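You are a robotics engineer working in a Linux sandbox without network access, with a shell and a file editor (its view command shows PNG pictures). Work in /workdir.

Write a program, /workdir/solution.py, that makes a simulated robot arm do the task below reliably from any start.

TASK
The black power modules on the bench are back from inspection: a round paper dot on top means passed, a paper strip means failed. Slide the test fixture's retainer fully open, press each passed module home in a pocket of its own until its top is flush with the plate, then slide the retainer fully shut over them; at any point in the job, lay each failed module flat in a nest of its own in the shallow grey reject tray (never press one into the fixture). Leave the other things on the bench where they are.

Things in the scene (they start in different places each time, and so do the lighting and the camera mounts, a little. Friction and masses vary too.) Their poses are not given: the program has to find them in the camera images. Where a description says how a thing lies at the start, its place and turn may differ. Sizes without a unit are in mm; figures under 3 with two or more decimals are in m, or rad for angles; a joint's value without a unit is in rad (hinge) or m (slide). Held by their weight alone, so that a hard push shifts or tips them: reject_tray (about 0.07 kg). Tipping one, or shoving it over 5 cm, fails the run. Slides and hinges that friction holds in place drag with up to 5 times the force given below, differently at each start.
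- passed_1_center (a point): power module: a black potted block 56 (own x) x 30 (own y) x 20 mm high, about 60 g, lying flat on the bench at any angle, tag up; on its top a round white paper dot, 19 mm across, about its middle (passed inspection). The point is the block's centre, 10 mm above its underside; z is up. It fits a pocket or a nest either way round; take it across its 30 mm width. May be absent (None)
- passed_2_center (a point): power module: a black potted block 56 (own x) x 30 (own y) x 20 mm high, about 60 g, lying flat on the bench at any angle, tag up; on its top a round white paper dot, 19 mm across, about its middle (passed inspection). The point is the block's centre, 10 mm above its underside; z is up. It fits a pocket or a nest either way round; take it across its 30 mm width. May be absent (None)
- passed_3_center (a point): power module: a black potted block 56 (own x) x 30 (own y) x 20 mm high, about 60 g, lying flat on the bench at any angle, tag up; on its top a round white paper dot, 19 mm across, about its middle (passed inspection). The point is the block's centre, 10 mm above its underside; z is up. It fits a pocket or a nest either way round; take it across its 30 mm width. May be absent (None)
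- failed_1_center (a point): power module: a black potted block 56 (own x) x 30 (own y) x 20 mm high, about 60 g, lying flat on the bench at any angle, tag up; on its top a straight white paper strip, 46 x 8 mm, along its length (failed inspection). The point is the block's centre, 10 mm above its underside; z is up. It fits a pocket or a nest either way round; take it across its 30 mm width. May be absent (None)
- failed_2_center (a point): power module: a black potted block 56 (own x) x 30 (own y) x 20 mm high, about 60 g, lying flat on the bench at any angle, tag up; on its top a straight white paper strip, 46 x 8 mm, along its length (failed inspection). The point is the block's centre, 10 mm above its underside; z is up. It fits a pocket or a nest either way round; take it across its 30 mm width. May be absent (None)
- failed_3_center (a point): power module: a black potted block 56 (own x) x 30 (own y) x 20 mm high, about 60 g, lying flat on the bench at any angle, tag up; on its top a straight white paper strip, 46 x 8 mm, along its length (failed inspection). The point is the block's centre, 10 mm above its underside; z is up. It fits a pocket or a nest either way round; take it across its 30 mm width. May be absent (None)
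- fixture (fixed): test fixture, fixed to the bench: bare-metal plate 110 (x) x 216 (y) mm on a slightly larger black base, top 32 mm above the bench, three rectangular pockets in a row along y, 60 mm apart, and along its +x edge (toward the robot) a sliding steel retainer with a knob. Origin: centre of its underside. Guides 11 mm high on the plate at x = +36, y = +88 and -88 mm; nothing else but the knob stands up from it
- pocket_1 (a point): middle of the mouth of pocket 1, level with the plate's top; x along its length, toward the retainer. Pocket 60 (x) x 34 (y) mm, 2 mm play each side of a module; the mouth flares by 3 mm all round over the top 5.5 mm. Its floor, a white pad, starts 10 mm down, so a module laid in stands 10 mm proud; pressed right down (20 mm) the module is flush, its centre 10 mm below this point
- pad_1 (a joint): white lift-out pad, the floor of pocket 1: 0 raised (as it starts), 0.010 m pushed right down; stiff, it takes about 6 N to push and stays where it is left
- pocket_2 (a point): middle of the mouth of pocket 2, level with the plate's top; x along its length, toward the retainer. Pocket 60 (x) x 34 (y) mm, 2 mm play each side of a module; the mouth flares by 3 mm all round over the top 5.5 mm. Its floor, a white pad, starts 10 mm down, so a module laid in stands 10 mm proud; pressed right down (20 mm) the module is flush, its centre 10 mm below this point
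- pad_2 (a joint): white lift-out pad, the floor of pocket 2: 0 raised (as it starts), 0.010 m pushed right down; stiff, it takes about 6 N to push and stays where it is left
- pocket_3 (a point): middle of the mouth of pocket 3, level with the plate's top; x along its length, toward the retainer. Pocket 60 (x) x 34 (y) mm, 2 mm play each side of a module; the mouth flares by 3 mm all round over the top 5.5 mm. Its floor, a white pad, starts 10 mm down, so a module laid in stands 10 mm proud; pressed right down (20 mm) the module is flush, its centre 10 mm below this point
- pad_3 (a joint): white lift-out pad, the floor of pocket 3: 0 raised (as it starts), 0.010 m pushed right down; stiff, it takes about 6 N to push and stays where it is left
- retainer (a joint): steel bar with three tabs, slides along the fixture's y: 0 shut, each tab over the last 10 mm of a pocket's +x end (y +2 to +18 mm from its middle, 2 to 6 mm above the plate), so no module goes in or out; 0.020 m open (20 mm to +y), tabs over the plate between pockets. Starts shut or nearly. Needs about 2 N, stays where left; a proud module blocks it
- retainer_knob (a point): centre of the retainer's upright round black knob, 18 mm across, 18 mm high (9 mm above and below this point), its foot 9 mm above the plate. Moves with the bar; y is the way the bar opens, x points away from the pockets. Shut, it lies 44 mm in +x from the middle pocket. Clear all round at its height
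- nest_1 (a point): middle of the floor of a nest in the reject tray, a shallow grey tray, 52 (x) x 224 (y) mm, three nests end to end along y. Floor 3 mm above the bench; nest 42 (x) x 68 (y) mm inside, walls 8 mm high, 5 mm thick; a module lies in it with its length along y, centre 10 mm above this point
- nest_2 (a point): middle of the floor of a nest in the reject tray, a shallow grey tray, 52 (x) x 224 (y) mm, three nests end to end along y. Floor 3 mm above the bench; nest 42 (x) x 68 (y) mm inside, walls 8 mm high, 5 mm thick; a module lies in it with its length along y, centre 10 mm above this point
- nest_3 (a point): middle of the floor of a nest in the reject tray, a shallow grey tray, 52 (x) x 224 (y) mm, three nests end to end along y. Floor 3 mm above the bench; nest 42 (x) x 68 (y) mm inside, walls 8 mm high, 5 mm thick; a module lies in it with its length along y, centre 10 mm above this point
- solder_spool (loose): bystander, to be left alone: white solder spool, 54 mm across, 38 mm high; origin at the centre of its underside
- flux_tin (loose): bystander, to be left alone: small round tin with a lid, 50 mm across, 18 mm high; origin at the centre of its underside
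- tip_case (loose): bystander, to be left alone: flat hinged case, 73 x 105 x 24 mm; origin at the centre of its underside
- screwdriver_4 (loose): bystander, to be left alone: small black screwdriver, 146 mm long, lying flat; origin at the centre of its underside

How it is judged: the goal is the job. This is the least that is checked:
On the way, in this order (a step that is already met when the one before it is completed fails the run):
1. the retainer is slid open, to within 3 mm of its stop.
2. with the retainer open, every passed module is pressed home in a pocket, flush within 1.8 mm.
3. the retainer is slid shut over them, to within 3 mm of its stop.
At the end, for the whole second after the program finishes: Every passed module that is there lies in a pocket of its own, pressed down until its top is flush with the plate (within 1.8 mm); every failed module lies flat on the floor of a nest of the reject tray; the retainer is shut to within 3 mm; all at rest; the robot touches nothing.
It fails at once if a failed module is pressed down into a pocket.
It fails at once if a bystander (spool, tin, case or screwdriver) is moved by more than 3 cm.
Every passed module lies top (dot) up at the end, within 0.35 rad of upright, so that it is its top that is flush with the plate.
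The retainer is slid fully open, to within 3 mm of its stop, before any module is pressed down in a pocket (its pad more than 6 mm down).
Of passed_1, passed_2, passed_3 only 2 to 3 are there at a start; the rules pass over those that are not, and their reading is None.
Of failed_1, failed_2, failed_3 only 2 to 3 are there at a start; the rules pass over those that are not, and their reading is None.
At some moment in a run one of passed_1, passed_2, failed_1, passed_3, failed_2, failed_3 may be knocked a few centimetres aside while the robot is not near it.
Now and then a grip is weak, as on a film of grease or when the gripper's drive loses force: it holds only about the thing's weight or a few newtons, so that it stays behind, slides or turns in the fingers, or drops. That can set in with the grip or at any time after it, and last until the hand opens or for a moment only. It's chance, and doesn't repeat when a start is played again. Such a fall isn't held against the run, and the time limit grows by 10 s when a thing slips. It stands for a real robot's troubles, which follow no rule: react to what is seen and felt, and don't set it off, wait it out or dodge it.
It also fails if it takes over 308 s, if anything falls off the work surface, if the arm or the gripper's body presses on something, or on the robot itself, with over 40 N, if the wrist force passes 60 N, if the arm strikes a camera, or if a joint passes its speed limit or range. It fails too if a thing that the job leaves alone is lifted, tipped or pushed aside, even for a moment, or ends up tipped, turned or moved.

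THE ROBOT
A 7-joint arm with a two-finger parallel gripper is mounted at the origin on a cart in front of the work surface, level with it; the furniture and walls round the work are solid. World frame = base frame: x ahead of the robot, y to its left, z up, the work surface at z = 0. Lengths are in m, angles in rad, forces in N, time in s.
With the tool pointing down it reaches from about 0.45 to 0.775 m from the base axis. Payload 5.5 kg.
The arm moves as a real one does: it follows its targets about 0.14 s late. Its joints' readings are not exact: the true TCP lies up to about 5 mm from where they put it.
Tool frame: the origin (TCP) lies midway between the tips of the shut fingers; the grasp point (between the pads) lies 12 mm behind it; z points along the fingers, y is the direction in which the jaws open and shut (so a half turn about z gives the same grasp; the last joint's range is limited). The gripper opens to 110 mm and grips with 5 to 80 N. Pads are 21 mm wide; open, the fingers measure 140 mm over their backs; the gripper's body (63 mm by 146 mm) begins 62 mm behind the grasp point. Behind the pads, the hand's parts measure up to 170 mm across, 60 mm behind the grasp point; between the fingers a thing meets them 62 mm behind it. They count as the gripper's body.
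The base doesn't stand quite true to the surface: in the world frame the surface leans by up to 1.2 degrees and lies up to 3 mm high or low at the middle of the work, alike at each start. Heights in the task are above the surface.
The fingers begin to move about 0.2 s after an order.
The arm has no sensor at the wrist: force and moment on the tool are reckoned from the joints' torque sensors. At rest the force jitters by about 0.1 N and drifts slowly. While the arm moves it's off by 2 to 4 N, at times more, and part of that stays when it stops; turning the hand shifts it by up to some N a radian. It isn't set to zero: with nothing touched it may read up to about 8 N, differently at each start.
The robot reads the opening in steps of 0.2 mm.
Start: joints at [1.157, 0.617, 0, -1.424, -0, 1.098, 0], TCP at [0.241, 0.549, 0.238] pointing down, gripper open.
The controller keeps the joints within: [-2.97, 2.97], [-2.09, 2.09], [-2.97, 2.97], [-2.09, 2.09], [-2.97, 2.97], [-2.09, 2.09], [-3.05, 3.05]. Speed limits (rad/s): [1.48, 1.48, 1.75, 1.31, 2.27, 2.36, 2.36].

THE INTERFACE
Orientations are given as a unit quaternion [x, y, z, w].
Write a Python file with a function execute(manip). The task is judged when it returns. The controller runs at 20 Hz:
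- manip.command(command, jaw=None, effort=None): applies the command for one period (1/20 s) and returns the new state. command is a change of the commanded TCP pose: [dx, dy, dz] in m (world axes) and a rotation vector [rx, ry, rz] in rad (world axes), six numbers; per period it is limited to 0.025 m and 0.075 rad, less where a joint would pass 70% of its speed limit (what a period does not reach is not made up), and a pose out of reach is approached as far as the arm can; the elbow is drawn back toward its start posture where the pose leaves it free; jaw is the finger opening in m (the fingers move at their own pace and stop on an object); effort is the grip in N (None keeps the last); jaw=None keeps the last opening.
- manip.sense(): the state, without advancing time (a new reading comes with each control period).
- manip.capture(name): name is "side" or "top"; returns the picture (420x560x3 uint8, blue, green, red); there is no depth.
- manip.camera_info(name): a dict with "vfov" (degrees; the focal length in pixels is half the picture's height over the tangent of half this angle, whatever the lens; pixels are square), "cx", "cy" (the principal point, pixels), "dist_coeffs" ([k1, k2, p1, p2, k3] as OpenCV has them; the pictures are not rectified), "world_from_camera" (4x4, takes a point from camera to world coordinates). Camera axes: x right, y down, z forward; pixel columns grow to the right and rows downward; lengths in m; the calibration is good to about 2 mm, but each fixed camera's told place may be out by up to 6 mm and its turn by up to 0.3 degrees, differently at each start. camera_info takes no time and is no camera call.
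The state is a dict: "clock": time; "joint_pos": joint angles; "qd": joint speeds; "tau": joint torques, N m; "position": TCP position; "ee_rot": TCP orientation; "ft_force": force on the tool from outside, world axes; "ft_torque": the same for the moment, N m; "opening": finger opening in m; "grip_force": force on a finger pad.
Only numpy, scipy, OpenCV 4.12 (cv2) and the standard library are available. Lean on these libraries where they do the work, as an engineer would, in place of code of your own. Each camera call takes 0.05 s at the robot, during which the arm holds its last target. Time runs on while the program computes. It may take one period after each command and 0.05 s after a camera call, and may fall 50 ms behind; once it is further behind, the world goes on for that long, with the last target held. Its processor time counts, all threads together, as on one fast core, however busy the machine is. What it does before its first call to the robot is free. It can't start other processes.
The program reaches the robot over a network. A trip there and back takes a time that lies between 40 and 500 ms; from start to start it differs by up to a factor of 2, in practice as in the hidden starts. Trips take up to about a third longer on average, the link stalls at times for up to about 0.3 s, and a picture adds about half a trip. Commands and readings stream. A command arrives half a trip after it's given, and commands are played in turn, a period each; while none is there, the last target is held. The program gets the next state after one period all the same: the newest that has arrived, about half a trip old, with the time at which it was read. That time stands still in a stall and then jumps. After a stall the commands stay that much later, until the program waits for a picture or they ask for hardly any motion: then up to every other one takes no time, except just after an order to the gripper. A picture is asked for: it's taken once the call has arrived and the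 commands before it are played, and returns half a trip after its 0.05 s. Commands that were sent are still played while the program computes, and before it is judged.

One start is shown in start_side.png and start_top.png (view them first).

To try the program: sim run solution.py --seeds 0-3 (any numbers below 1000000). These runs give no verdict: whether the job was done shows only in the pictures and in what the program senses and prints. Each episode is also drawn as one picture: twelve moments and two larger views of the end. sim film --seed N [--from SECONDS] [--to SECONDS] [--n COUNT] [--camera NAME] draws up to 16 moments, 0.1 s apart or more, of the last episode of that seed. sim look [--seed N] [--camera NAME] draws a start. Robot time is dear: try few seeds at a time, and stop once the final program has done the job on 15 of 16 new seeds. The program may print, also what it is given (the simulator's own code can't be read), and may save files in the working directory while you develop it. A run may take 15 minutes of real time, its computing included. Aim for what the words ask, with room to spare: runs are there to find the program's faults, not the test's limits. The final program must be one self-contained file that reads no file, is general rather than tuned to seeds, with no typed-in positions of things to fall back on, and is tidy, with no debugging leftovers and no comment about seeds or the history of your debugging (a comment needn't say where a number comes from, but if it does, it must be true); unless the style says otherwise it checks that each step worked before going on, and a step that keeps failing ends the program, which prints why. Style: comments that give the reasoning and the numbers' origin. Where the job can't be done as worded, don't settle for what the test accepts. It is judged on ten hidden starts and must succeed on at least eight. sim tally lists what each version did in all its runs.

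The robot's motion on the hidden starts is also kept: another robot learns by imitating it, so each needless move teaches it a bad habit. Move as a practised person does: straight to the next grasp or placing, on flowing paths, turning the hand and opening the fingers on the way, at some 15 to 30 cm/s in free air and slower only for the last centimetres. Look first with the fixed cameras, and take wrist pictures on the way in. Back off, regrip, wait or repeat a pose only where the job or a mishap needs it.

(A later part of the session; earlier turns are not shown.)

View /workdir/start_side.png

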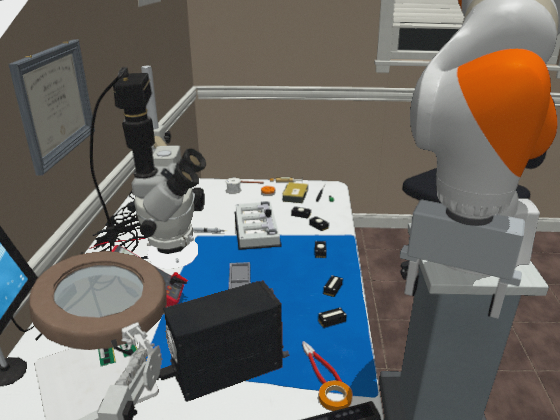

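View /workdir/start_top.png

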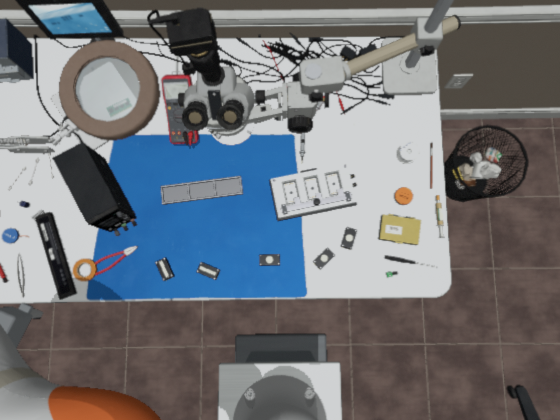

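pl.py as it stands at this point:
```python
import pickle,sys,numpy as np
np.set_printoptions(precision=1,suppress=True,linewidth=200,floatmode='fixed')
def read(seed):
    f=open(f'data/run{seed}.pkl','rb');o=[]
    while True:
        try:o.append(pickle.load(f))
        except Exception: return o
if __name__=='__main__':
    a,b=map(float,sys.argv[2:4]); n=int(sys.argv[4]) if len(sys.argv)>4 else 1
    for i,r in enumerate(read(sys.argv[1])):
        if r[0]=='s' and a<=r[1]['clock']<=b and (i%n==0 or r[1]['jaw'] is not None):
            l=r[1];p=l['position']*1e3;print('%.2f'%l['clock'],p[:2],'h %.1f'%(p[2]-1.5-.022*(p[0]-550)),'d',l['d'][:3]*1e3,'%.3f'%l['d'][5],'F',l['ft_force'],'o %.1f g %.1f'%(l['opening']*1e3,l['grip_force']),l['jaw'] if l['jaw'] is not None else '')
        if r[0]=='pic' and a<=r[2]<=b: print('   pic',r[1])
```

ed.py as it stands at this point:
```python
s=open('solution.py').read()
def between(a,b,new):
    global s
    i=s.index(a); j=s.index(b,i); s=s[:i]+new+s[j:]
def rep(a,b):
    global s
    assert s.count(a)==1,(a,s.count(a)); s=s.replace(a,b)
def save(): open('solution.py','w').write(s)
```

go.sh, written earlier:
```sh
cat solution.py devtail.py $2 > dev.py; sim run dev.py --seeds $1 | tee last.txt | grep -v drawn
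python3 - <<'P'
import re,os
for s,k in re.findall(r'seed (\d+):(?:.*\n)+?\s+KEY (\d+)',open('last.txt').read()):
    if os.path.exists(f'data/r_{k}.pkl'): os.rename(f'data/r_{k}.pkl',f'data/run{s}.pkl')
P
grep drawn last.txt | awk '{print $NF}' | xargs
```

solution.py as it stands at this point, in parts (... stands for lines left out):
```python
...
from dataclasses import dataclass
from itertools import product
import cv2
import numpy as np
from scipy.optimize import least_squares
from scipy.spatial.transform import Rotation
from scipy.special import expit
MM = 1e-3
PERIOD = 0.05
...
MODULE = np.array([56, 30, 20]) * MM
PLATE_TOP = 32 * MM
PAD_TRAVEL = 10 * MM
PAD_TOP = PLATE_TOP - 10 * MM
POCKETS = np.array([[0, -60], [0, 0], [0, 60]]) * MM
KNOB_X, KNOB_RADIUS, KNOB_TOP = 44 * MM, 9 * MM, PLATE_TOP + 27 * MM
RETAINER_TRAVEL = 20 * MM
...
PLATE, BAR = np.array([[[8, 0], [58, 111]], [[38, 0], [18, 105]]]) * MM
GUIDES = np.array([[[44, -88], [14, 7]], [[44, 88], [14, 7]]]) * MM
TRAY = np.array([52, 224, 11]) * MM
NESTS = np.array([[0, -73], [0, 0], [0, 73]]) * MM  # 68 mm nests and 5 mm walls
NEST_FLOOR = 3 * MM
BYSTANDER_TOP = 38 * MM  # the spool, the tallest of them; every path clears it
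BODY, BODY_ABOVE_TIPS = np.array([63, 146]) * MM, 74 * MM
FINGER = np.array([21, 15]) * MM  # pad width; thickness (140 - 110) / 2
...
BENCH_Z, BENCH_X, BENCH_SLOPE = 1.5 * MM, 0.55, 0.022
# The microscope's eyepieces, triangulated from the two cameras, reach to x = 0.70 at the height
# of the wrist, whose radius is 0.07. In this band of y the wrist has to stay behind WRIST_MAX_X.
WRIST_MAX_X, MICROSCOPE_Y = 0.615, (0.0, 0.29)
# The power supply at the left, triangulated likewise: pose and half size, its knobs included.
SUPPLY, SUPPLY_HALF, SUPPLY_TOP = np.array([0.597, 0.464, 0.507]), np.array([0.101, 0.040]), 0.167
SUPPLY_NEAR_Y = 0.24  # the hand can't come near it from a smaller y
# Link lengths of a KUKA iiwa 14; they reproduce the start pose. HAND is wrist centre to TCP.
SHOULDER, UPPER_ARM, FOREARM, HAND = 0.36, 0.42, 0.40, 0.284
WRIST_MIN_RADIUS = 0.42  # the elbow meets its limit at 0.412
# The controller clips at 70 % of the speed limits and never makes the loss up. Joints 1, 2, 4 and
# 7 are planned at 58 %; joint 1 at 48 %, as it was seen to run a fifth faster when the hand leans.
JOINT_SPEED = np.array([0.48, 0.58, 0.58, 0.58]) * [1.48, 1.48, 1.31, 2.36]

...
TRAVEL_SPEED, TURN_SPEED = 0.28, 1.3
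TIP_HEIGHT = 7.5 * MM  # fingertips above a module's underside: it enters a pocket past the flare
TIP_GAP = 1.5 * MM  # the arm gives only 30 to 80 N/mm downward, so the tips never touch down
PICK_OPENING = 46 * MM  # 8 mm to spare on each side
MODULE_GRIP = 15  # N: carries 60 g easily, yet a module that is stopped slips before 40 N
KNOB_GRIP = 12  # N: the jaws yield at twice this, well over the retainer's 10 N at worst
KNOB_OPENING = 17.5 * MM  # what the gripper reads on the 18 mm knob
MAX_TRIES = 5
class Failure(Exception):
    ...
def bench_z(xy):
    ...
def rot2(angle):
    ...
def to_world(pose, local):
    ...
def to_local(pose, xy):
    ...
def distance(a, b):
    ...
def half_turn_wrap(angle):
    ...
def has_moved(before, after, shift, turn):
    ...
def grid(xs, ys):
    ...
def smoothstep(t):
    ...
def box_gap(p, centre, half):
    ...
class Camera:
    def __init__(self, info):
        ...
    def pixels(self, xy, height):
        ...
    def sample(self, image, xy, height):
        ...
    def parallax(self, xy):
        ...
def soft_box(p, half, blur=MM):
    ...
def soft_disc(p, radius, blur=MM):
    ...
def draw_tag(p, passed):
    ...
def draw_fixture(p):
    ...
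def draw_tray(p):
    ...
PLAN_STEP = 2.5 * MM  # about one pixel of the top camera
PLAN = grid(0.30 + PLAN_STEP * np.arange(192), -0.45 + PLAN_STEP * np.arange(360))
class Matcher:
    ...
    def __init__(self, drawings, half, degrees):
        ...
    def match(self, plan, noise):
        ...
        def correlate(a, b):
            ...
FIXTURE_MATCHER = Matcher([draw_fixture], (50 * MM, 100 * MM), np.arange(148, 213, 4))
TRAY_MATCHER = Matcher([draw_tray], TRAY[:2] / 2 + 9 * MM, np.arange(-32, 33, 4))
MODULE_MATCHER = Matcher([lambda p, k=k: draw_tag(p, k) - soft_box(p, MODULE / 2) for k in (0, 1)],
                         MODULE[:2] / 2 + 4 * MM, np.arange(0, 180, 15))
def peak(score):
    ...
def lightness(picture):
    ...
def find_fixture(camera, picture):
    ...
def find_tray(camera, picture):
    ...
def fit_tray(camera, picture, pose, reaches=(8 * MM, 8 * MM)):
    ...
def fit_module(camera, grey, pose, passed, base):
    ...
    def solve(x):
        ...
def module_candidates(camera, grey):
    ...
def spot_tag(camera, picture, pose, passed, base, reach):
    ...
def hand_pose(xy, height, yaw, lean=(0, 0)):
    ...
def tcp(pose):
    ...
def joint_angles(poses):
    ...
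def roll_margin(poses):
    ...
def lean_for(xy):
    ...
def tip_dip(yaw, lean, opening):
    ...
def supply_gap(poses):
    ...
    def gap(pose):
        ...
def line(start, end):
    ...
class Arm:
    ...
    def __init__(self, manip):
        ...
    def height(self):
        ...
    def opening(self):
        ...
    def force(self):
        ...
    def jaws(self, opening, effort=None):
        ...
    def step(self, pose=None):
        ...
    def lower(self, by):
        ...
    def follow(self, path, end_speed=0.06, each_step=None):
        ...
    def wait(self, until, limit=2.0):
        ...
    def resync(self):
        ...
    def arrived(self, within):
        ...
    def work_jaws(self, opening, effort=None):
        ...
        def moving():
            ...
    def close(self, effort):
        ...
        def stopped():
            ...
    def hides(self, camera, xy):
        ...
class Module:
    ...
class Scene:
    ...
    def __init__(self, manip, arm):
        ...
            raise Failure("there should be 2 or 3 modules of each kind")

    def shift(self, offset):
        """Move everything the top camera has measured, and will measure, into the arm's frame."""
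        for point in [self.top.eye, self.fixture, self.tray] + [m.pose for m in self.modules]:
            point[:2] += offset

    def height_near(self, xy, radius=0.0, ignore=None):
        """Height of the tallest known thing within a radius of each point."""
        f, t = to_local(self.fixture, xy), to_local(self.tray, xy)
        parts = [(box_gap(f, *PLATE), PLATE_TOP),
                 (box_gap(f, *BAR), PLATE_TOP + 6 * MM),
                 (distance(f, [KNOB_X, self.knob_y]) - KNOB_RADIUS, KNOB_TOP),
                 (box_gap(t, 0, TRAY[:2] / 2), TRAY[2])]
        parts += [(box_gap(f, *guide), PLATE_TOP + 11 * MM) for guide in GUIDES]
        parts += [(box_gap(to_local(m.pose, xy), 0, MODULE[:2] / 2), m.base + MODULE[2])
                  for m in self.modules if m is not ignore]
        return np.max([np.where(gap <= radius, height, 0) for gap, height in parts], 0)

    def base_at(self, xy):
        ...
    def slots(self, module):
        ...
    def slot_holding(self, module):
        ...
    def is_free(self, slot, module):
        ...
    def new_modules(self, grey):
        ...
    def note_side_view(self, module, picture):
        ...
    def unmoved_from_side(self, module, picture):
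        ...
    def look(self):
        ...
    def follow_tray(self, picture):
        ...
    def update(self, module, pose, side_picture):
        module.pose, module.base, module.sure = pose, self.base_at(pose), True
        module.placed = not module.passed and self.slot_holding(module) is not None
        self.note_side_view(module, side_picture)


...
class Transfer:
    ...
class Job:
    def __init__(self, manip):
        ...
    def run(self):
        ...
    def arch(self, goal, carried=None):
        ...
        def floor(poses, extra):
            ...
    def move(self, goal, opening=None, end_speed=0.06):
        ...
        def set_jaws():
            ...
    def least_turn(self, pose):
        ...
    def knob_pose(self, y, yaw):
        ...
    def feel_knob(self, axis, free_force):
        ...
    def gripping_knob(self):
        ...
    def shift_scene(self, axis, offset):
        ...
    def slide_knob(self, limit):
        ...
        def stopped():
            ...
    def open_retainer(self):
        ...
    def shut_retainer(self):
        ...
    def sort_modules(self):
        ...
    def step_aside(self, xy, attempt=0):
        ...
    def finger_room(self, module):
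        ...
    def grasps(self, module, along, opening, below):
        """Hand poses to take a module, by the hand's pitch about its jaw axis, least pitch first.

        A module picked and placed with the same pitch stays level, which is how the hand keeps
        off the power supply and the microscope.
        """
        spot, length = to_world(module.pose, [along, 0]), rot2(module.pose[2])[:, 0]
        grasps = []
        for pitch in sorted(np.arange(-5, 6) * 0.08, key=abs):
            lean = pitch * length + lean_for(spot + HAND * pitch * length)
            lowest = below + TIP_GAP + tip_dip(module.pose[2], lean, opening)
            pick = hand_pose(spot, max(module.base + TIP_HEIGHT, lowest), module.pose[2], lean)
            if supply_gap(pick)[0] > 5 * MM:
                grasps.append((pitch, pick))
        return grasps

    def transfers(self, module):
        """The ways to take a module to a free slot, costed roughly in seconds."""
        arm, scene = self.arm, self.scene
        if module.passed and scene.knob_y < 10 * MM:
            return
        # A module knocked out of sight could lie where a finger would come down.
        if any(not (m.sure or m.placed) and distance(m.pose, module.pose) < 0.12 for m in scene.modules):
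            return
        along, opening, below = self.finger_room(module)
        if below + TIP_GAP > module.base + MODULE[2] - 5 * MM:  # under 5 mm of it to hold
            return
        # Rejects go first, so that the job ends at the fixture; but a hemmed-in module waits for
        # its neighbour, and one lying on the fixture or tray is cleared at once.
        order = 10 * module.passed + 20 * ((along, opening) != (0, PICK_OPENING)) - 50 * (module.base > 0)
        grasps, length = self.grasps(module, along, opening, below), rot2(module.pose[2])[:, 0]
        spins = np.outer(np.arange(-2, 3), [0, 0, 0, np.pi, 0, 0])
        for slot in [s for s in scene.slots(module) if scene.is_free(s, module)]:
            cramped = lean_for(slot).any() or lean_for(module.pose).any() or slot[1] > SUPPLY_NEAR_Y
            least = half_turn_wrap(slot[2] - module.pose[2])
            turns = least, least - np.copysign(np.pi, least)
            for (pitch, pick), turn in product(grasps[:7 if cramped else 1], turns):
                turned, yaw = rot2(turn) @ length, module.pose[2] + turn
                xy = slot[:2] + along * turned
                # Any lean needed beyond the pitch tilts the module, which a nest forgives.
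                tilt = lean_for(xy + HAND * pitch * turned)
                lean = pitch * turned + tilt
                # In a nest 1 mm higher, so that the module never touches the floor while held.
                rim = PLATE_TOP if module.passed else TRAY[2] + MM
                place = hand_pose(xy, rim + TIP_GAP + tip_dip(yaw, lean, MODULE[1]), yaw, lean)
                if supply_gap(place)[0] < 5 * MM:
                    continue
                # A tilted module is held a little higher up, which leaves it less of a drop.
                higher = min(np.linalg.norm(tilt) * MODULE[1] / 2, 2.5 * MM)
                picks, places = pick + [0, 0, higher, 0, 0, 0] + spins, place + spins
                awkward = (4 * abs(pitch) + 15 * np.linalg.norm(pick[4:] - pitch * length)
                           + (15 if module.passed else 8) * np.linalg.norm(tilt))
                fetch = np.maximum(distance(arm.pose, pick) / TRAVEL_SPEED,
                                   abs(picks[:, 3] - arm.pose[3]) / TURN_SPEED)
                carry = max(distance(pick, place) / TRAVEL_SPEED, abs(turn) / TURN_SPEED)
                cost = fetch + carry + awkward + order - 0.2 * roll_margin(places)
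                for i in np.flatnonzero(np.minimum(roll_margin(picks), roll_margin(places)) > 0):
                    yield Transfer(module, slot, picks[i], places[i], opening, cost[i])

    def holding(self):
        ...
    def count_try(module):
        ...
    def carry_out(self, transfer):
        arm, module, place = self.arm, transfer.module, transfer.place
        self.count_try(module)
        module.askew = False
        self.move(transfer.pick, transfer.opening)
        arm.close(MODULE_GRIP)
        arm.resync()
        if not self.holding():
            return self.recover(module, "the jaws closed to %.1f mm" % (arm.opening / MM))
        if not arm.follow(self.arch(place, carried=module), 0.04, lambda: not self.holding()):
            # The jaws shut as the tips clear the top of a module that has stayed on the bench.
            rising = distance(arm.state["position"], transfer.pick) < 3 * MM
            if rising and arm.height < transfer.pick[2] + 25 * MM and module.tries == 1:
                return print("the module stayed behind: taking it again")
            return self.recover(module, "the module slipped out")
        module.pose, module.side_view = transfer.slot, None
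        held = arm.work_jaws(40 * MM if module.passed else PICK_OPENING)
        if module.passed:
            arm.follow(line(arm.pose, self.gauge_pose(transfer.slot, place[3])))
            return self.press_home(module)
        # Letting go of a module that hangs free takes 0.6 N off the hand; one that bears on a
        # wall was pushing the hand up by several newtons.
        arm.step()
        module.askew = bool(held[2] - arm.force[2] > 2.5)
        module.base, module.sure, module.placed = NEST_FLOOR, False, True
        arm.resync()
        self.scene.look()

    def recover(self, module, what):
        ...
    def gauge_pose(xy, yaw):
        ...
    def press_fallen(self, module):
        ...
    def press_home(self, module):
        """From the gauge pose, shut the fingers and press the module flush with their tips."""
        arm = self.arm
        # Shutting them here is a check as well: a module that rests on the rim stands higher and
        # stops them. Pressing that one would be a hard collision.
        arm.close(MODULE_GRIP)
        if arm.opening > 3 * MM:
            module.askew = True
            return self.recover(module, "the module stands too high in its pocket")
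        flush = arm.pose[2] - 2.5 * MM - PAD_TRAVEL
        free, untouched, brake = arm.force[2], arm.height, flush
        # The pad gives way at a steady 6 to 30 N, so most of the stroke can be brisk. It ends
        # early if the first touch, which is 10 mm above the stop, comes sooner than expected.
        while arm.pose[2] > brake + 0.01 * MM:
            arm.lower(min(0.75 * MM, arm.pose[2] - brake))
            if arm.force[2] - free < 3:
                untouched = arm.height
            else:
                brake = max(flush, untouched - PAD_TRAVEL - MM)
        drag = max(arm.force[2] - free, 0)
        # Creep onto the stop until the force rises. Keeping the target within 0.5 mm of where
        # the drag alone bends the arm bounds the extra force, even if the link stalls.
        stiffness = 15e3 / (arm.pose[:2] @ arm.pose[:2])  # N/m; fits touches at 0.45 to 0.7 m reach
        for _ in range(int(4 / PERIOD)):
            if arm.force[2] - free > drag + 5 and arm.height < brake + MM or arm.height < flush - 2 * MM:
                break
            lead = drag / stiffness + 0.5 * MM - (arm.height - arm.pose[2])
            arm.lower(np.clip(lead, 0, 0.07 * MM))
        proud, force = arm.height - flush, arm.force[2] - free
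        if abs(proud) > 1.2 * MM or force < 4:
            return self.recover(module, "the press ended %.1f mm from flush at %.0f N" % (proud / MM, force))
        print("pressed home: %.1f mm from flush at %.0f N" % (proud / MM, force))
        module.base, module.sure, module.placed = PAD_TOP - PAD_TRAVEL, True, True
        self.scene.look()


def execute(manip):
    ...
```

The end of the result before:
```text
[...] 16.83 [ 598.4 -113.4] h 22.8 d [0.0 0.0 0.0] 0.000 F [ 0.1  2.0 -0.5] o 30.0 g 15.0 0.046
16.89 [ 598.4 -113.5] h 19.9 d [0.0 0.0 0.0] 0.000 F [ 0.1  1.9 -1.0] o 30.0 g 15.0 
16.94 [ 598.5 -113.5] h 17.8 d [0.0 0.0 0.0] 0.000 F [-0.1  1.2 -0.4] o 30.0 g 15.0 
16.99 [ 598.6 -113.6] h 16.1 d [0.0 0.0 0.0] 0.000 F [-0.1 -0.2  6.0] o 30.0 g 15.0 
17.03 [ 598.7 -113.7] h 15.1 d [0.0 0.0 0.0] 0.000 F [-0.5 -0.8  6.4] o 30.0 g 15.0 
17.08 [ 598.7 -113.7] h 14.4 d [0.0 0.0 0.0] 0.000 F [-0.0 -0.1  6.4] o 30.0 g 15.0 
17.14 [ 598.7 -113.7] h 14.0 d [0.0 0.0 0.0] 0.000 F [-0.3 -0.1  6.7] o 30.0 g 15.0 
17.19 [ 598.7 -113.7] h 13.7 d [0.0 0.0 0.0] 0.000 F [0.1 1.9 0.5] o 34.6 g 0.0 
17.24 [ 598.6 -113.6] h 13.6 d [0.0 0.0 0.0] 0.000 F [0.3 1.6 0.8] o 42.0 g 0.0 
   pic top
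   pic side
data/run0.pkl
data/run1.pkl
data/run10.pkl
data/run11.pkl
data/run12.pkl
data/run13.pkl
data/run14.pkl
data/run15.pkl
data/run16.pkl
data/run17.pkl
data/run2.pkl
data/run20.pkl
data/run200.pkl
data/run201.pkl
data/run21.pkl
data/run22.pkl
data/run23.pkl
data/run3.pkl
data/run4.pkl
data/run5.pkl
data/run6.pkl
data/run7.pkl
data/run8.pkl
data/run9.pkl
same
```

```bash
cd /workdir && cat drift.py; cat > sg.py <<'P'
from pl import *; import glob,re,solution as S
np.set_printoptions(precision=3)
for f in sorted(glob.glob('data/run*.pkl'),key=lambda f:int(re.findall(r'\d+',f)[0])):
    sd=int(re.findall(r'\d+',f)[0]); R=read(sd); L=[r[1] for r in R if r[0]=='s']
    for r in R:
        if r[0]=='sight':
            (mp,pick,place,slot),pose,fx=r[1:]
            if len(pick)<6: continue
            d=(pose[:2]-slot[:2])@S.rot2(place[3])*1e3
            # support at release
            sup=None
            for i,l in enumerate(L):
                if l['jaw'] and l['jaw']>.035 and S.distance(l['position'],place)<.003 and abs(l['opening']-.03)<.002:
                    k=i
                    while L[k]['opening']<.0306 and k<len(L)-3:k+=1
                    sup=L[k-1]['ft_force'][2]-L[k+1]['ft_force'][2]; break
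            print(sd,'pick',pick[:2],'u',S.rot2(pick[3])[:,0].round(2),'place',place[:2],'v %+.0f'%np.sin(place[3]),'along %+.1f across %+.1f'%tuple(d),'sup',None if sup is None else round(sup,1),'fx',fx[:2])
P
python3 sg.py
```

```bash
cd /workdir && cat pics.py; python3 pics.py 201 0.54 0.66 -0.24 0.02 17 39; ls -la z.png
```

```text
from pl import *; import sys
np.set_printoptions(precision=2,suppress=True)
lim=np.array([1.48,1.48,1.75,1.31,2.27,2.36,2.36])
for s in sys.argv[1:]:
    S=[r[1] for r in read(s) if r[0]=='s']; c=np.array([0.24126,0.54939,0.23751])+np.cumsum([l['d'][:3] for l in S],0); last=0; o=[]
    for i in range(6,len(S)):
        if S[i]['grip_force']==0 and all(abs(l['d']).max()<1e-9 for l in S[i-6:i+1]):
            e=(S[i]['position']-c[i])*1e3
            if np.linalg.norm(e-last)>.5: o.append('%.1f:%s'%(S[i]['clock'],e)); last=e
    q=np.array([abs(l['qd'])/lim for l in S]); print(s,q.max(0),'t %.1f'%S[q.max(1).argmax()]['clock'],*o)
4 pick [ 0.427 -0.027] u [-0.890 -0.460] place [ 0.602 -0.018] v -1 along -2.7 across -2.6 sup -0.7 fx [0.606 0.178]
4 pick [0.456 0.051] u [ 0.850 -0.520] place [ 0.587 -0.089] v -1 along +1.6 across -2.7 sup -0.4 fx [0.606 0.178]
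4 pick [0.413 0.216] u [-0.260 -0.960] place [ 0.572 -0.160] v -1 along -3.3 across -3.2 sup -1.2 fx [0.606 0.178]
5 pick [0.493 0.009] u [-0.980 -0.220] place [0.601 0.211] v -1 along +0.3 across +0.1 sup -0.1 fx [ 0.578 -0.148]
5 pick [0.412 0.197] u [-0.240 -0.970] place [0.581 0.141] v -1 along -2.0 across +0.2 sup -0.9 fx [ 0.578 -0.148]
7 pick [ 0.423 -0.016] u [-0.550  0.840] place [0.588 0.103] v +1 along +0.6 across +0.7 sup -0.7 fx [ 0.542 -0.098]
7 pick [0.384 0.207] u [-0.850 -0.520] place [0.559 0.246] v -1 along -3.0 across -1.9 sup -0.4 fx [ 0.542 -0.098]
7 pick [ 0.406 -0.116] u [ 0.130 -0.990] place [0.573 0.174] v -1 along +2.4 across +0.8 sup -0.4 fx [ 0.542 -0.098]
8 pick [ 0.468 -0.252] u [0.350 0.940] place [ 0.588 -0.216] v +1 along -0.5 across +0.6 sup -0.5 fx [0.617 0.207]
8 pick [ 0.445 -0.156] u [-0.150  0.990] place [ 0.594 -0.143] v +1 along -0.6 across +0.5 sup -0.6 fx [0.617 0.207]
9 pick [ 0.442 -0.186] u [-0.840  0.540] place [0.577 0.054] v +1 along -2.1 across -0.4 sup -1.3 fx [ 0.622 -0.159]
9 pick [0.451 0.010] u [-1.000 -0.050] place [0.541 0.195] v +1 along -2.2 across -0.7 sup -1.0 fx [ 0.622 -0.159]
9 pick [0.468 0.123] u [0.420 0.910] place [0.559 0.124] v +1 along +1.7 across -0.1 sup -0.5 fx [ 0.622 -0.159]
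10 pick [ 0.477 -0.124] u [-0.750  0.660] place [ 0.589 -0.171] v +1 along +0.1 across +0.3 sup -1.0 fx [0.604 0.178]
11 pick [0.466 0.080] u [ 0.020 -1.000] place [ 0.603 -0.076] v -1 along -1.4 across -0.7 sup -1.0 fx [0.607 0.190]
11 pick [ 0.466 -0.159] u [-0.470 -0.880] place [ 0.587 -0.147] v -1 along -0.7 across -0.8 sup -0.9 fx [0.607 0.190]
12 pick [0.440 0.017] u [-0.560 -0.830] place [0.529 0.113] v -1 along -1.3 across -0.5 sup -0.9 fx [ 0.600 -0.145]
12 pick [0.406 0.137] u [-0.860 -0.510] place [0.546 0.184] v -1 along -1.3 across -0.2 sup -1.2 fx [ 0.600 -0.145]
12 pick [0.466 0.226] u [ 0.970 -0.240] place [0.563 0.255] v -1 along +2.9 across +0.6 sup -0.5 fx [ 0.600 -0.145]
13 pick [ 0.456 -0.022] u [-0.720 -0.690] place [0.541 0.129] v -1 along -0.6 across +0.2 sup -0.8 fx [ 0.589 -0.110]
13 pick [0.414 0.305] u [-0.090 -1.000] place [0.584 0.269] v -1 along -1.1 across -0.1 sup -0.7 fx [ 0.589 -0.110]
14 pick [0.449 0.050] u [-0.040 -1.000] place [0.659 0.244] v -1 along -2.4 across -0.8 sup -0.7 fx [ 0.594 -0.139]
14 pick [0.457 0.189] u [ 0.570 -0.820] place [0.669 0.171] v -1 along +0.1 across -0.3 sup -0.5 fx [ 0.594 -0.139]
14 pick [0.656 0.245] u [-0.320  0.950] place [0.659 0.244] v +1 along +0.4 across +1.4 sup -0.7 fx [ 0.594 -0.139]
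14 pick [0.457 0.189] u [ 0.570 -0.820] place [0.669 0.171] v -1 along +0.7 across -0.6 sup -0.5 fx [ 0.594 -0.139]
14 pick [0.656 0.245] u [-0.320  0.950] place [0.659 0.244] v +1 along +1.0 across +2.1 sup -0.7 fx [ 0.594 -0.139]
14 pick [0.656 0.245] u [-0.320  0.950] place [0.659 0.244] v +1 along +1.0 across +4.0 sup -0.7 fx [ 0.594 -0.139]
14 pick [0.659 0.178] u [ 0.160 -0.990] place [0.666 0.172] v -1 along -0.5 across -1.1 sup -0.5 fx [ 0.594 -0.139]
14 pick [0.655 0.244] u [ 0.130 -0.990] place [0.651 0.244] v -1 along +0.2 across +0.7 sup None fx [ 0.594 -0.139]
15 pick [ 0.426 -0.000] u [-0.160  0.990] place [ 0.623 -0.195] v +1 along +3.4 across -2.0 sup -0.6 fx [0.585 0.176]
15 pick [0.407 0.122] u [-0.940  0.340] place [ 0.629 -0.122] v +1 along +1.5 across -2.4 sup -0.9 fx [0.585 0.176]
16 pick [ 0.436 -0.006] u [-0.920 -0.390] place [0.588 0.199] v -1 along -3.5 across -2.8 sup -1.0 fx [ 0.593 -0.165]
16 pick [0.439 0.225] u [-0.830 -0.560] place [0.604 0.128] v -1 along -3.9 across -2.5 sup -0.9 fx [ 0.593 -0.165]
17 pick [ 0.464 -0.013] u [-0.870  0.490] place [ 0.579 -0.132] v +1 along +0.3 across +1.4 sup -0.8 fx [0.589 0.214]
17 pick [0.431 0.293] u [-0.530  0.850] place [ 0.575 -0.059] v +1 along +1.8 across +1.4 sup -0.9 fx [0.589 0.214]
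20 pick [0.448 0.188] u [0.260 0.960] place [0.547 0.214] v +1 along +1.5 across +1.7 sup -0.8 fx [ 0.565 -0.103]
20 pick [0.448 0.188] u [0.260 0.960] place [0.547 0.214] v +1 along +1.6 across +1.7 sup -0.8 fx [ 0.565 -0.103]
21 pick [0.486 0.118] u [-0.840 -0.540] place [ 0.602 -0.091] v -1 along -2.5 across -1.3 sup -0.8 fx [0.652 0.123]
22 pick [0.542 0.247] u [-0.140 -0.990] place [0.613 0.277] v -1 along -1.5 across +0.2 sup -0.4 fx [ 0.605 -0.070]
200 pick [ 0.477 -0.152] u [0.080 1.000] place [ 0.633 -0.173] v +1 along +1.2 across -0.6 sup -1.1 fx [0.602 0.179]
200 pick [0.401 0.165] u [-0.910 -0.420] place [ 0.639 -0.100] v -1 along -3.6 across +1.1 sup 32.0 fx [0.602 0.179]
200 pick [ 0.640 -0.096] u [0.090 1.000] place [ 0.639 -0.100] v +1 along +1.0 across -0.1 sup 32.0 fx [0.602 0.179]
201 pick [0.428 0.198] u [ 0.650 -0.760] place [ 0.599 -0.114] v -1 along -2.1 across +0.7 sup 5.9 fx [0.659 0.159]
201 pick [ 0.599 -0.111] u [-0.000  1.000] place [ 0.599 -0.114] v +1 along +0.1 across -0.5 sup 5.9 fx [0.659 0.159]
201 pick [ 0.607 -0.051] u [0.000 1.000] place [ 0.601 -0.046] v +1 along -1.6 across -0.7 sup -0.3 fx [0.659 0.159]
201 pick [ 0.599 -0.113] u [-0.010  1.000] place [ 0.600 -0.119] v +1 along +0.7 across -0.5 sup -0.7 fx [0.659 0.159]
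```

```text
import sys; from util import *; from pl import read
seed=sys.argv[1]; x0,x1,y0,y1=map(float,sys.argv[2:6]); t0,t1=map(float,sys.argv[6:8])
R=read(seed); info=R[0][1]; ims=[]
for r in R:
    if r[0]=='pic' and r[1]=='top' and t0<=r[2]<=t1:
        a=rect(r[3],info['top'],0.025,(x0,x1),(y0,y1),abs(y0-y1)/560)[:,:558]; cv2.putText(a,'%.1f'%r[2],(5,20),0,.7,(0,255,0),2); ims.append(a)
while len(ims)%3: ims.append(ims[0]*0)
cv2.imwrite('z.png',np.vstack([np.hstack(ims[i:i+3]) for i in range(0,len(ims),3)]))
-rw-r--r-- 1 agent agent 4391057 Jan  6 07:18 z.png
Traceback (most recent call last):
  File "/workdir/pics.py", line 6, in <module>
    a=rect(r[3],info['top'],0.025,(x0,x1),(y0,y1),abs(y0-y1)/560)[:,:558]; cv2.putText(a,'%.1f'%r[2],(5,20),0,.7,(0,255,0),2); ims.append(a)
      ~~~~^^^^^^^^^^^^^^^^^^^^^^^^^^^^^^^^^^^^^^^^^^^^^^^^^^^^^^^
  File "/workdir/util.py", line 10, in rect
    return cv2.remap(img,p[...,0],p[...,1],cv2.INTER_CUBIC)
           ~~~~~~~~~^^^^^^^^^^^^^^^^^^^^^^^^^^^^^^^^^^^^^^^
cv2.error: OpenCV(4.12.0) /io/opencv/modules/imgproc/src/imgwarp.cpp:1703: error: (-215:Assertion failed) !_map1.empty() in function 'remap'
```

```bash
cd /workdir && python3 pl.py 201 13.0 15.7 2; cat > sg2.py <<'P'
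from pl import *; import glob,re,solution as S
np.set_printoptions(precision=2)
D=[]
for f in sorted(glob.glob('data/run*.pkl'),key=lambda f:int(re.findall(r'\d+',f)[0])):
    sd=int(re.findall(r'\d+',f)[0]); seen=set()
    for r in read(sd):
        if r[0]=='sight':
            (mp,pick,place,slot),pose,fx=r[1:]
            if len(pick)<6 or pick[0]>.55 or sd==9 or round(pick[1],3) in seen: continue
            seen.add(round(pick[1],3))
            d=(pose[:2]-slot[:2])@S.rot2(place[3])*1e3
            if sd==200 and d[0]<-3: d[0]=-6.2
            D.append((sd,pick,place,S.to_world(fx,[.044,.02]),d))
def feats(kind,pick,place,k):
    u=S.rot2(pick[3])[:,0]; v,n=S.rot2(place[3]).T; dp=pick[:2]-k; dq=place[:2]-k; J=np.array([[0,-1],[1,0]])
    F={'const':(1,0),'constn':(0,1),'ux':(u[0],0),'uy':(u[1],0),'px':(v[0],n[0]),'py':(v[1],n[1]),
       'rot':(((J@dq)@v-(J@dp)@u)*10,(J@dq)@n*10),'scale':((dq@v-dp@u)*10,dq@n*10),
       'kx':(v[0]-u[0],n[0]),'ky':(v[1]-u[1],n[1]),'uxdy':(u[0]*dp[1]*10,0),'uydy':(u[1]*dp[1]*10,0)}
    return np.array([F[q] for q in kind]).T
y=np.concatenate([d[4] for d in D]); print(len(D),'rms along/across',np.sqrt((y.reshape(-1,2)**2).mean(0)))
sds=np.repeat([d[0] for d in D],2)
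for kind in (['ux'],['ux','py'],['ux','px','py'],['kx','ky'],['ux','uy','px','py'],['ux','uy','px','py','const','constn'],['rot','scale'],['rot','scale','kx','ky'],['ux','uy','px','py','rot','scale'],['ux','uy','px','py','uxdy','uydy']):
    A=np.vstack([feats(kind,*d[1:4]) for d in D]); c=np.linalg.lstsq(A,y,rcond=None)[0]
    cv=np.zeros_like(y)
    for s in set(sds): m=sds==s; cv[m]=y[m]-A[m]@np.linalg.lstsq(A[~m],y[~m],rcond=None)[0]
    print(dict(zip(kind,c.round(2).tolist())),'cv rms',np.sqrt((cv.reshape(-1,2)**2).mean(0)),'max',abs(cv.reshape(-1,2)).max(0))
P
python3 sg2.py
```

```text
13.08 [557.2  17.1] h 73.1 d [-7.9 11.2  0.4] 0.033 F [-1.1 -0.2  1.3] o 46.0 g 0.0 
13.19 [540.1  41.1] h 76.1 d [-8.0 11.2 -0.1] 0.033 F [ 1.1  0.6 -0.5] o 46.0 g 0.0 
13.28 [525.6  61.5] h 77.3 d [-7.9 11.2 -0.6] 0.033 F [0.8 0.0 1.7] o 46.0 g 0.0 
13.39 [508.3  85.7] h 77.6 d [-7.9 11.1 -1.2] 0.032 F [0.0 2.4 0.9] o 46.0 g 0.0 
13.49 [492.4 108.0] h 76.7 d [-7.9 11.1 -1.9] 0.032 F [-0.7  0.0  1.6] o 46.0 g 0.0 
13.59 [476.6 130.3] h 74.7 d [-7.8 10.9 -3.1] 0.032 F [-0.2 -0.3  1.2] o 46.0 g 0.0 
13.69 [460.9 152.4] h 71.0 d [-6.7  9.4 -5.4] 0.027 F [-0.8 -0.7  1.7] o 46.0 g 0.0 
13.78 [446.9 172.1] h 65.4 d [-1.0  1.4 -9.5] 0.004 F [-2.0  0.9  0.6] o 46.0 g 0.0 
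13.88 [434.5 189.4] h 54.6 d [ 0.0  0.0 -6.9] 0.000 F [-1.6  3.9  1.5] o 46.0 g 0.0 
13.98 [429.5 196.2] h 39.2 d [ 0.0  0.0 -4.1] 0.000 F [-1.5  1.0  0.4] o 46.0 g 0.0 
14.09 [428.2 197.5] h 24.9 d [ 0.0  0.0 -2.9] 0.000 F [-0.2  2.2  1.0] o 46.0 g 0.0 
14.19 [428.0 197.7] h 16.4 d [ 0.0  0.0 -1.0] 0.000 F [ 0.3  0.4 -0.5] o 46.0 g 0.0 
14.24 [428.0 197.8] h 13.2 d [0.0 0.0 0.0] 0.000 F [ 0.5 -0.6 -0.4] o 46.0 g 0.0 0.0
14.28 [427.9 197.7] h 11.0 d [0.0 0.0 0.0] 0.000 F [ 0.3 -0.1 -0.8] o 46.0 g 0.0 
14.39 [427.9 197.7] h 8.2 d [0.0 0.0 0.0] 0.000 F [0.6 0.1 0.0] o 46.0 g 0.0 
14.49 [427.9 197.7] h 7.6 d [0.0 0.0 0.0] 0.000 F [1.0 0.1 0.1] o 36.9 g 0.0 
14.58 [428.0 197.8] h 7.6 d [0.0 0.0 0.0] 0.000 F [-0.7 -0.2  5.9] o 30.0 g 15.0 
14.69 [428.0 197.8] h 7.6 d [0.0 0.0 5.7] 0.000 F [-0.8 -0.1  5.8] o 30.0 g 15.0 
14.79 [427.8 197.7] h 10.2 d [ 0.0  0.0 10.1] 0.000 F [ 0.9  1.2 -2.7] o 30.0 g 15.0 
14.89 [427.8 197.7] h 20.7 d [ 0.8 -1.4 13.5] -0.003 F [-1.4  2.5 -1.5] o 30.0 g 15.0 
14.99 [428.1 197.5] h 39.7 d [  6.0 -10.9   6.1] -0.024 F [-2.8  1.7 -1.0] o 30.0 g 15.0 
15.09 [432.2 190.9] h 61.2 d [  6.4 -11.7   3.4] -0.026 F [-3.5  4.6  0.1] o 30.0 g 15.0 
15.18 [441.3 174.5] h 74.3 d [  6.5 -11.9   2.3] -0.027 F [-2.0  1.3 -0.1] o 30.0 g 15.0 
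15.28 [453.4 152.4] h 82.6 d [  6.6 -12.0   1.5] -0.027 F [ 0.0  1.5 -1.0] o 30.0 g 15.0 
15.39 [467.3 127.0] h 88.1 d [  6.6 -12.0   1.0] -0.027 F [-1.9  0.7 -0.4] o 30.0 g 15.0 
15.49 [480.4 103.1] h 91.2 d [  6.6 -12.1   0.5] -0.027 F [-1.7  1.7  0.5] o 30.0 g 15.0 
15.59 [493.5  79.0] h 93.1 d [  6.6 -12.1   0.1] -0.027 F [-0.4  1.4 -1.4] o 30.0 g 15.0 
15.69 [506.7  54.9] h 94.1 d [  6.6 -12.1  -0.3] -0.027 F [ 0.1  2.4 -0.9] o 30.0 g 15.0 
32 rms along/across [2.25 1.45]
{'ux': 1.79} cv rms [2.04 1.45] max [4.89 3.25]
{'ux': 1.53, 'py': 1.13} cv rms [1.70 1.47] max [4.02 3.04]
{'ux': 1.57, 'px': -0.57, 'py': 1.12} cv rms [1.68 1.48] max [4.03 3.24]
{'kx': -0.85, 'ky': 1.67} cv rms [1.97 1.56] max [4.80 3.58]
{'ux': 1.6, 'uy': 0.82, 'px': -0.6, 'py': 0.54} cv rms [1.75 1.46] max [4.38 3.21]
{'ux': 1.7, 'uy': 0.9, 'px': -0.5, 'py': 0.5, 'const': 0.14, 'constn': -0.26} cv rms [1.86 1.53] max [4.44 3.26]
{'rot': 0.26, 'scale': -0.2} cv rms [1.98 1.63] max [5.62 4.13]
{'rot': 0.19, 'scale': -0.28, 'kx': -0.83, 'ky': 1.61} cv rms [1.64 1.73] max [4.21 3.56]
{'ux': 2.61, 'uy': -0.23, 'px': -0.31, 'py': 1.06, 'rot': 0.09, 'scale': -0.54} cv rms [1.30 1.55] max [2.56 3.57]
{'ux': 1.42, 'uy': 0.86, 'px': -0.58, 'py': 0.43, 'uxdy': 0.19, 'uydy': 0.09} cv rms [1.82 1.46] max [4.76 3.19]
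```

```bash
cd /workdir && cat >> sg2.py <<'P'
print('---- e = c + A (x - knob), A in mm per 0.1 m')
def ft(kind,pick,place,k):
    u=S.rot2(pick[3])[:,0]; v,n=S.rot2(place[3]).T
    B={'cx':lambda d:(1,0),'cy':lambda d:(0,1),'xx':lambda d:(d[0],0),'yy':lambda d:(0,d[1]),'xy':lambda d:(d[1],0),'yx':lambda d:(0,d[0]),'rot':lambda d:(-d[1],d[0])}
    o=[]
    for q in kind:
        a,b=(np.array(B[q]((p[:2]-k)*10),float) for p in(pick,place)); o.append((a@u-b@v,-b@n))
    return np.array(o).T
for kind in (['xx'],['yy'],['xx','yy'],['xx','yy','cy'],['xx','yy','cx','cy'],['xx','yy','rot'],['xx','yy','xy','yx'],['xx','yy','xy','yx','cx','cy']):
    A=np.vstack([ft(kind,*d[1:4]) for d in D]); c=np.linalg.lstsq(A,y,rcond=None)[0]
    cv=np.zeros_like(y); cs=[]
    for s in set(sds): m=sds==s; cs.append(np.linalg.lstsq(A[~m],y[~m],rcond=None)[0]); cv[m]=y[m]-A[m]@cs[-1]
    se=np.sqrt((len(cs)-1)*np.var(cs,0))
    print(dict(zip(kind,c.round(2).tolist())),'se',se,'cv rms',np.sqrt((cv.reshape(-1,2)**2).mean(0)),'max',abs(cv.reshape(-1,2)).max(0),len(cs))
P
python3 sg2.py | sed -n '/----/,$p'; python3 -c "
from pl import *
np.set_printoptions(precision=3)
print(read(200)[0][1]['top'])"
```

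```text
---- e = c + A (x - knob), A in mm per 0.1 m
{'xx': -0.89} se [0.45] cv rms [2.07 1.60] max [5.37 3.35] 17
{'yy': 0.44} se [0.18] cv rms [2.19 1.36] max [5.32 3.00] 17
{'xx': -1.19, 'yy': 0.56} se [0.40 0.17] cv rms [1.82 1.55] max [4.45 3.05] 17
{'xx': -1.07, 'yy': 0.58, 'cy': -1.96} se [0.38 0.14 0.58] cv rms [1.63 1.55] max [3.77 3.04] 17
{'xx': -1.15, 'yy': 0.67, 'cx': 1.03, 'cy': -1.55} se [0.31 0.12 0.33 0.42] cv rms [1.45 1.32] max [3.74 2.92] 17
{'xx': -1.12, 'yy': 0.55, 'rot': -0.24} se [0.28 0.14 0.13] cv rms [1.55 1.67] max [3.93 4.01] 17
{'xx': -1.03, 'yy': 0.48, 'xy': 0.14, 'yx': -0.87} se [0.23 0.11 0.13 0.16] cv rms [1.33 1.62] max [3.44 3.72] 17
{'xx': -1.08, 'yy': 0.58, 'xy': 0.09, 'yx': -0.79, 'cx': 1.01, 'cy': -0.33} se [0.24 0.10 0.11 0.21 0.35 0.48] cv rms [1.18 1.36] max [2.53 2.78] 17
{'vfov': 46.11381340646241, 'cx': 284.7511149564503, 'cy': 208.53244315282785, 'dist_coeffs': array([0.041, 0.000, 0.000, 0.000, 0.000]), 'world_from_camera': array([[ 0.025, -0.985,  0.172,  0.329],
       [-1.000, -0.025, -0.003, -0.032],
       [ 0.007, -0.172, -0.985,  1.364],
       [ 0.000,  0.000,  0.000,  1.000]])}
```

```bash
cd /workdir && python3 - <<'P'
from ed import *
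rep("# Link lengths of a KUKA","""# Away from the knob, where they are made to agree, camera and arm differ in a repeatable way.
# This linear fit to where 32 rejects came to lie halves the error along a module, to 1.2 mm rms.
AIM_OFFSET, AIM_SLOPE = np.array([1.0, -0.3]) * MM, np.array([[-0.011, 0.001], [-0.008, 0.006]])
# Link lengths of a KUKA""")
rep("    def height_near(self",'''    def aim(self, xy):
        """Where to send the hand for a module or nest that is seen at xy."""
        return xy + AIM_OFFSET + AIM_SLOPE @ (xy - to_world(self.fixture, [KNOB_X, RETAINER_TRAVEL]))

    def height_near(self''')
rep("spot, length = to_world(module.pose, [along, 0]), rot2(module.pose[2])[:, 0]","spot, length = self.scene.aim(to_world(module.pose, [along, 0])), rot2(module.pose[2])[:, 0]")
rep("xy = slot[:2] + along * turned","xy = (slot[:2] if module.passed else scene.aim(slot[:2])) + along * turned")
rep("""        module.base, module.sure, module.placed = NEST_FLOOR, False, True
""","""        if module.askew:
            print("the reject touched down too soon: it will be laid again")
        module.base, module.sure, module.placed = NEST_FLOOR, False, True
""")
rep("""        module.pose, module.base, module.sure = pose, self.base_at(pose), True
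""","""        if has_moved(module.pose, pose, 5 * MM, 0.15):
            print("a module lies %.0f mm from where it was expected" % (distance(module.pose, pose) / MM))
        module.pose, module.base, module.sure = pose, self.base_at(pose), True
""")
rep("""        if abs(proud) > 1.2 * MM or force < 4:
""","""        # A module can't go below flush: a reading a little under it is the arm's own error.
        if not -2 * MM < proud < 1.2 * MM or force < 4:
""")
save()
P
awk 'length>110{print FNR": "length}' solution.py; python3 dry.py | grep -c STUCK; bash go.sh 200; bash go.sh 204-206
```

```text
0
seed 200: ran (46.28 s, 0.24 s of it while the program computed)
  peaks (forces smoothed over 0.04 s; joint_speed as a share of its limit): {'wrist_N': 28.53, 'joint_speed': 0.57}
  printed:
    KEY 328520
    0.0 found 3 passed and 2 failed modules
    6.6 retainer open; the camera was off by -4.1, -4.4 mm
    7.0   -> F pick [ 0.479 -0.153  0.008  1.489  0.     0.   ] place [ 0.633 -0.176  0.014  1.497  0.     0.   ] open 46
    11.1   -> F pick [0.403 0.166 0.008 3.579 0.    0.   ] place [ 0.639 -0.102  0.014  4.638  0.     0.   ] open 46
    16.9   -> P pick [ 0.455 -0.042  0.008  3.144  0.     0.   ] place [0.594 0.119 0.034 3.011 0.    0.   ] open 46
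    23.9 pressed home: -0.3 mm from flush at 16 N
    23.9      upd F placed [-0.5 -0.6] 0.7 deg
    23.9      upd F placed [-1.6  4.5] 1.3 deg
    23.9   -> P pick [0.436 0.278 0.008 1.828 0.    0.   ] place [0.602 0.179 0.034 3.011 0.    0.   ] open 46
    31.7 pressed home: -0.1 mm from flush at 17 N
    31.7   -> P pick [ 0.442 -0.253  0.008  2.05   0.     0.   ] place [0.61  0.238 0.034 3.011 0.    0.   ] open 46
    41.0 pressed home: 0.0 mm from flush at 18 N
    44.4 retainer shut, -0.6 mm from where its stop should be
    44.8 job done
1 run
/workdir/pics/film_55_200.png
seed 204: ran (42.91 s, 0.39 s of it while the program computed)
  peaks (forces smoothed over 0.04 s; joint_speed as a share of its limit): {'wrist_N': 28.48, 'joint_speed': 0.56}
  printed:
    KEY 305721
    0.0 found 2 passed and 3 failed modules
    6.8 retainer open; the camera was off by 3.0, -2.9 mm
    7.1   -> F pick [0.503 0.154 0.008 2.866 0.    0.   ] place [ 0.601 -0.089  0.014  1.431  0.     0.   ] open 46
    11.0   -> F pick [ 0.403 -0.142  0.008  2.869  0.     0.   ] place [ 0.591 -0.161  0.014  1.431  0.     0.   ] open 46
    13.9 the module stayed behind: taking it again
    13.9   -> F pick [ 0.403 -0.142  0.008  2.869  0.     0.   ] place [ 0.591 -0.161  0.014  1.431  0.     0.   ] open 46
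    17.2   -> F pick [0.432 0.302 0.008 3.35  0.    0.   ] place [ 0.611 -0.016  0.014  4.573  0.     0.   ] open 46
    23.4   -> P pick [ 0.455 -0.03   0.008  3.008 -0.079  0.011] place [ 0.626  0.121  0.034  3.027 -0.079  0.009] open 46
    30.9 pressed home: -0.5 mm from flush at 17 N
    30.9      upd F placed [ 3.4 -2.3] -0.5 deg
    30.9      upd F placed [ 1.4 -2.5] -0.2 deg
    30.9      upd F placed [-3.3 -1.7] -0.1 deg
    30.9   -> P pick [ 0.488  0.068  0.008  1.822 -0.02   0.077] place [ 0.633  0.18   0.034  3.027 -0.079  0.009] open 46
    38.0 pressed home: -0.5 mm from flush at 18 N
    41.0 retainer shut, -0.6 mm from where its stop should be
    41.5 job done
seed 205: ran (49.57 s, 0.47 s of it while the program computed)
  peaks (forces smoothed over 0.04 s; joint_speed as a share of its limit): {'wrist_N': 28.54, 'joint_speed': 0.55}
  printed:
    KEY 310832
    0.0 found 3 passed and 2 failed modules
    7.5 retainer open; the camera was off by -2.0, 0.5 mm
    8.1   -> F pick [0.421 0.08  0.008 2.819 0.    0.   ] place [ 0.604 -0.178  0.014  1.325  0.     0.   ] open 46
    12.1   -> F pick [0.376 0.314 0.008 3.887 0.    0.   ] place [ 0.622 -0.106  0.014  4.467  0.     0.   ] open 46
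    19.0      unsure [array([ 0.49 , -0.208])]
    19.0   -> P pick [0.41  0.197 0.008 4.104 0.    0.   ] place [0.593 0.114 0.034 3.017 0.    0.   ] open 46
    27.4 pressed home: -0.3 mm from flush at 19 N
    27.4      upd F placed [ 1.2 -2. ] 0.2 deg
    27.4      upd F placed [-2.6  3.2] -1.1 deg
    27.4      upd P loose [-37.8  28.8] -0.1 deg
    27.4 a module lies 48 mm from where it was expected
    27.4   -> P pick [ 0.397 -0.17   0.008  2.889  0.     0.   ] place [0.6   0.174 0.034 3.017 0.    0.   ] open 46
    35.4 pressed home: -0.1 mm from flush at 17 N
    35.4   -> P pick [ 0.522 -0.246  0.008  2.94   0.     0.   ] place [0.608 0.233 0.034 3.017 0.    0.   ] open 46
    44.3 pressed home: -0.0 mm from flush at 17 N
    47.6 retainer shut, -0.6 mm from where its stop should be
    48.1 job done
seed 206: ran (41.88 s, 0.6 s of it while the program computed)
  peaks (forces smoothed over 0.04 s; joint_speed as a share of its limit): {'wrist_N': 28.72, 'joint_speed': 0.57}
  printed:
    KEY 320405
    0.0 found 2 passed and 3 failed modules
    7.1 retainer open; the camera was off by -4.5, -2.3 mm
    7.5   -> F pick [0.429 0.116 0.008 2.585 0.    0.   ] place [ 0.583 -0.096  0.014  1.787  0.     0.   ] open 46
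    11.6   -> F pick [ 0.489 -0.112  0.008  0.634  0.     0.   ] place [ 0.614 -0.24   0.014  1.787  0.     0.   ] open 46
    16.2      upd F placed [ 1.9 -1.3] 1.6 deg
    16.2   -> F pick [0.408 0.201 0.008 3.359 0.    0.   ] place [ 0.598 -0.168  0.014  1.787  0.     0.   ] open 46
    22.1   -> P pick [ 0.492 -0.196  0.008  2.985 -0.079  0.012] place [ 0.627  0.114  0.034  3.073 -0.08   0.005] open 46
    29.8 pressed home: -0.4 mm from flush at 20 N
    29.8      upd F placed [ 3.  -2.2] 0.1 deg
    29.8      upd F placed [-1.9 -2.2] 0.2 deg
    29.8   -> P pick [ 0.488  0.301  0.008  4.311 -0.031 -0.074] place [ 0.631  0.173  0.034  3.073 -0.08   0.005] open 46
    37.0 pressed home: -0.5 mm from flush at 17 N
    40.0 retainer shut, -0.8 mm from where its stop should be
    40.4 job done
3 run
/workdir/pics/film_58_204.png /workdir/pics/film_58_205.png /workdir/pics/film_58_206.png
```

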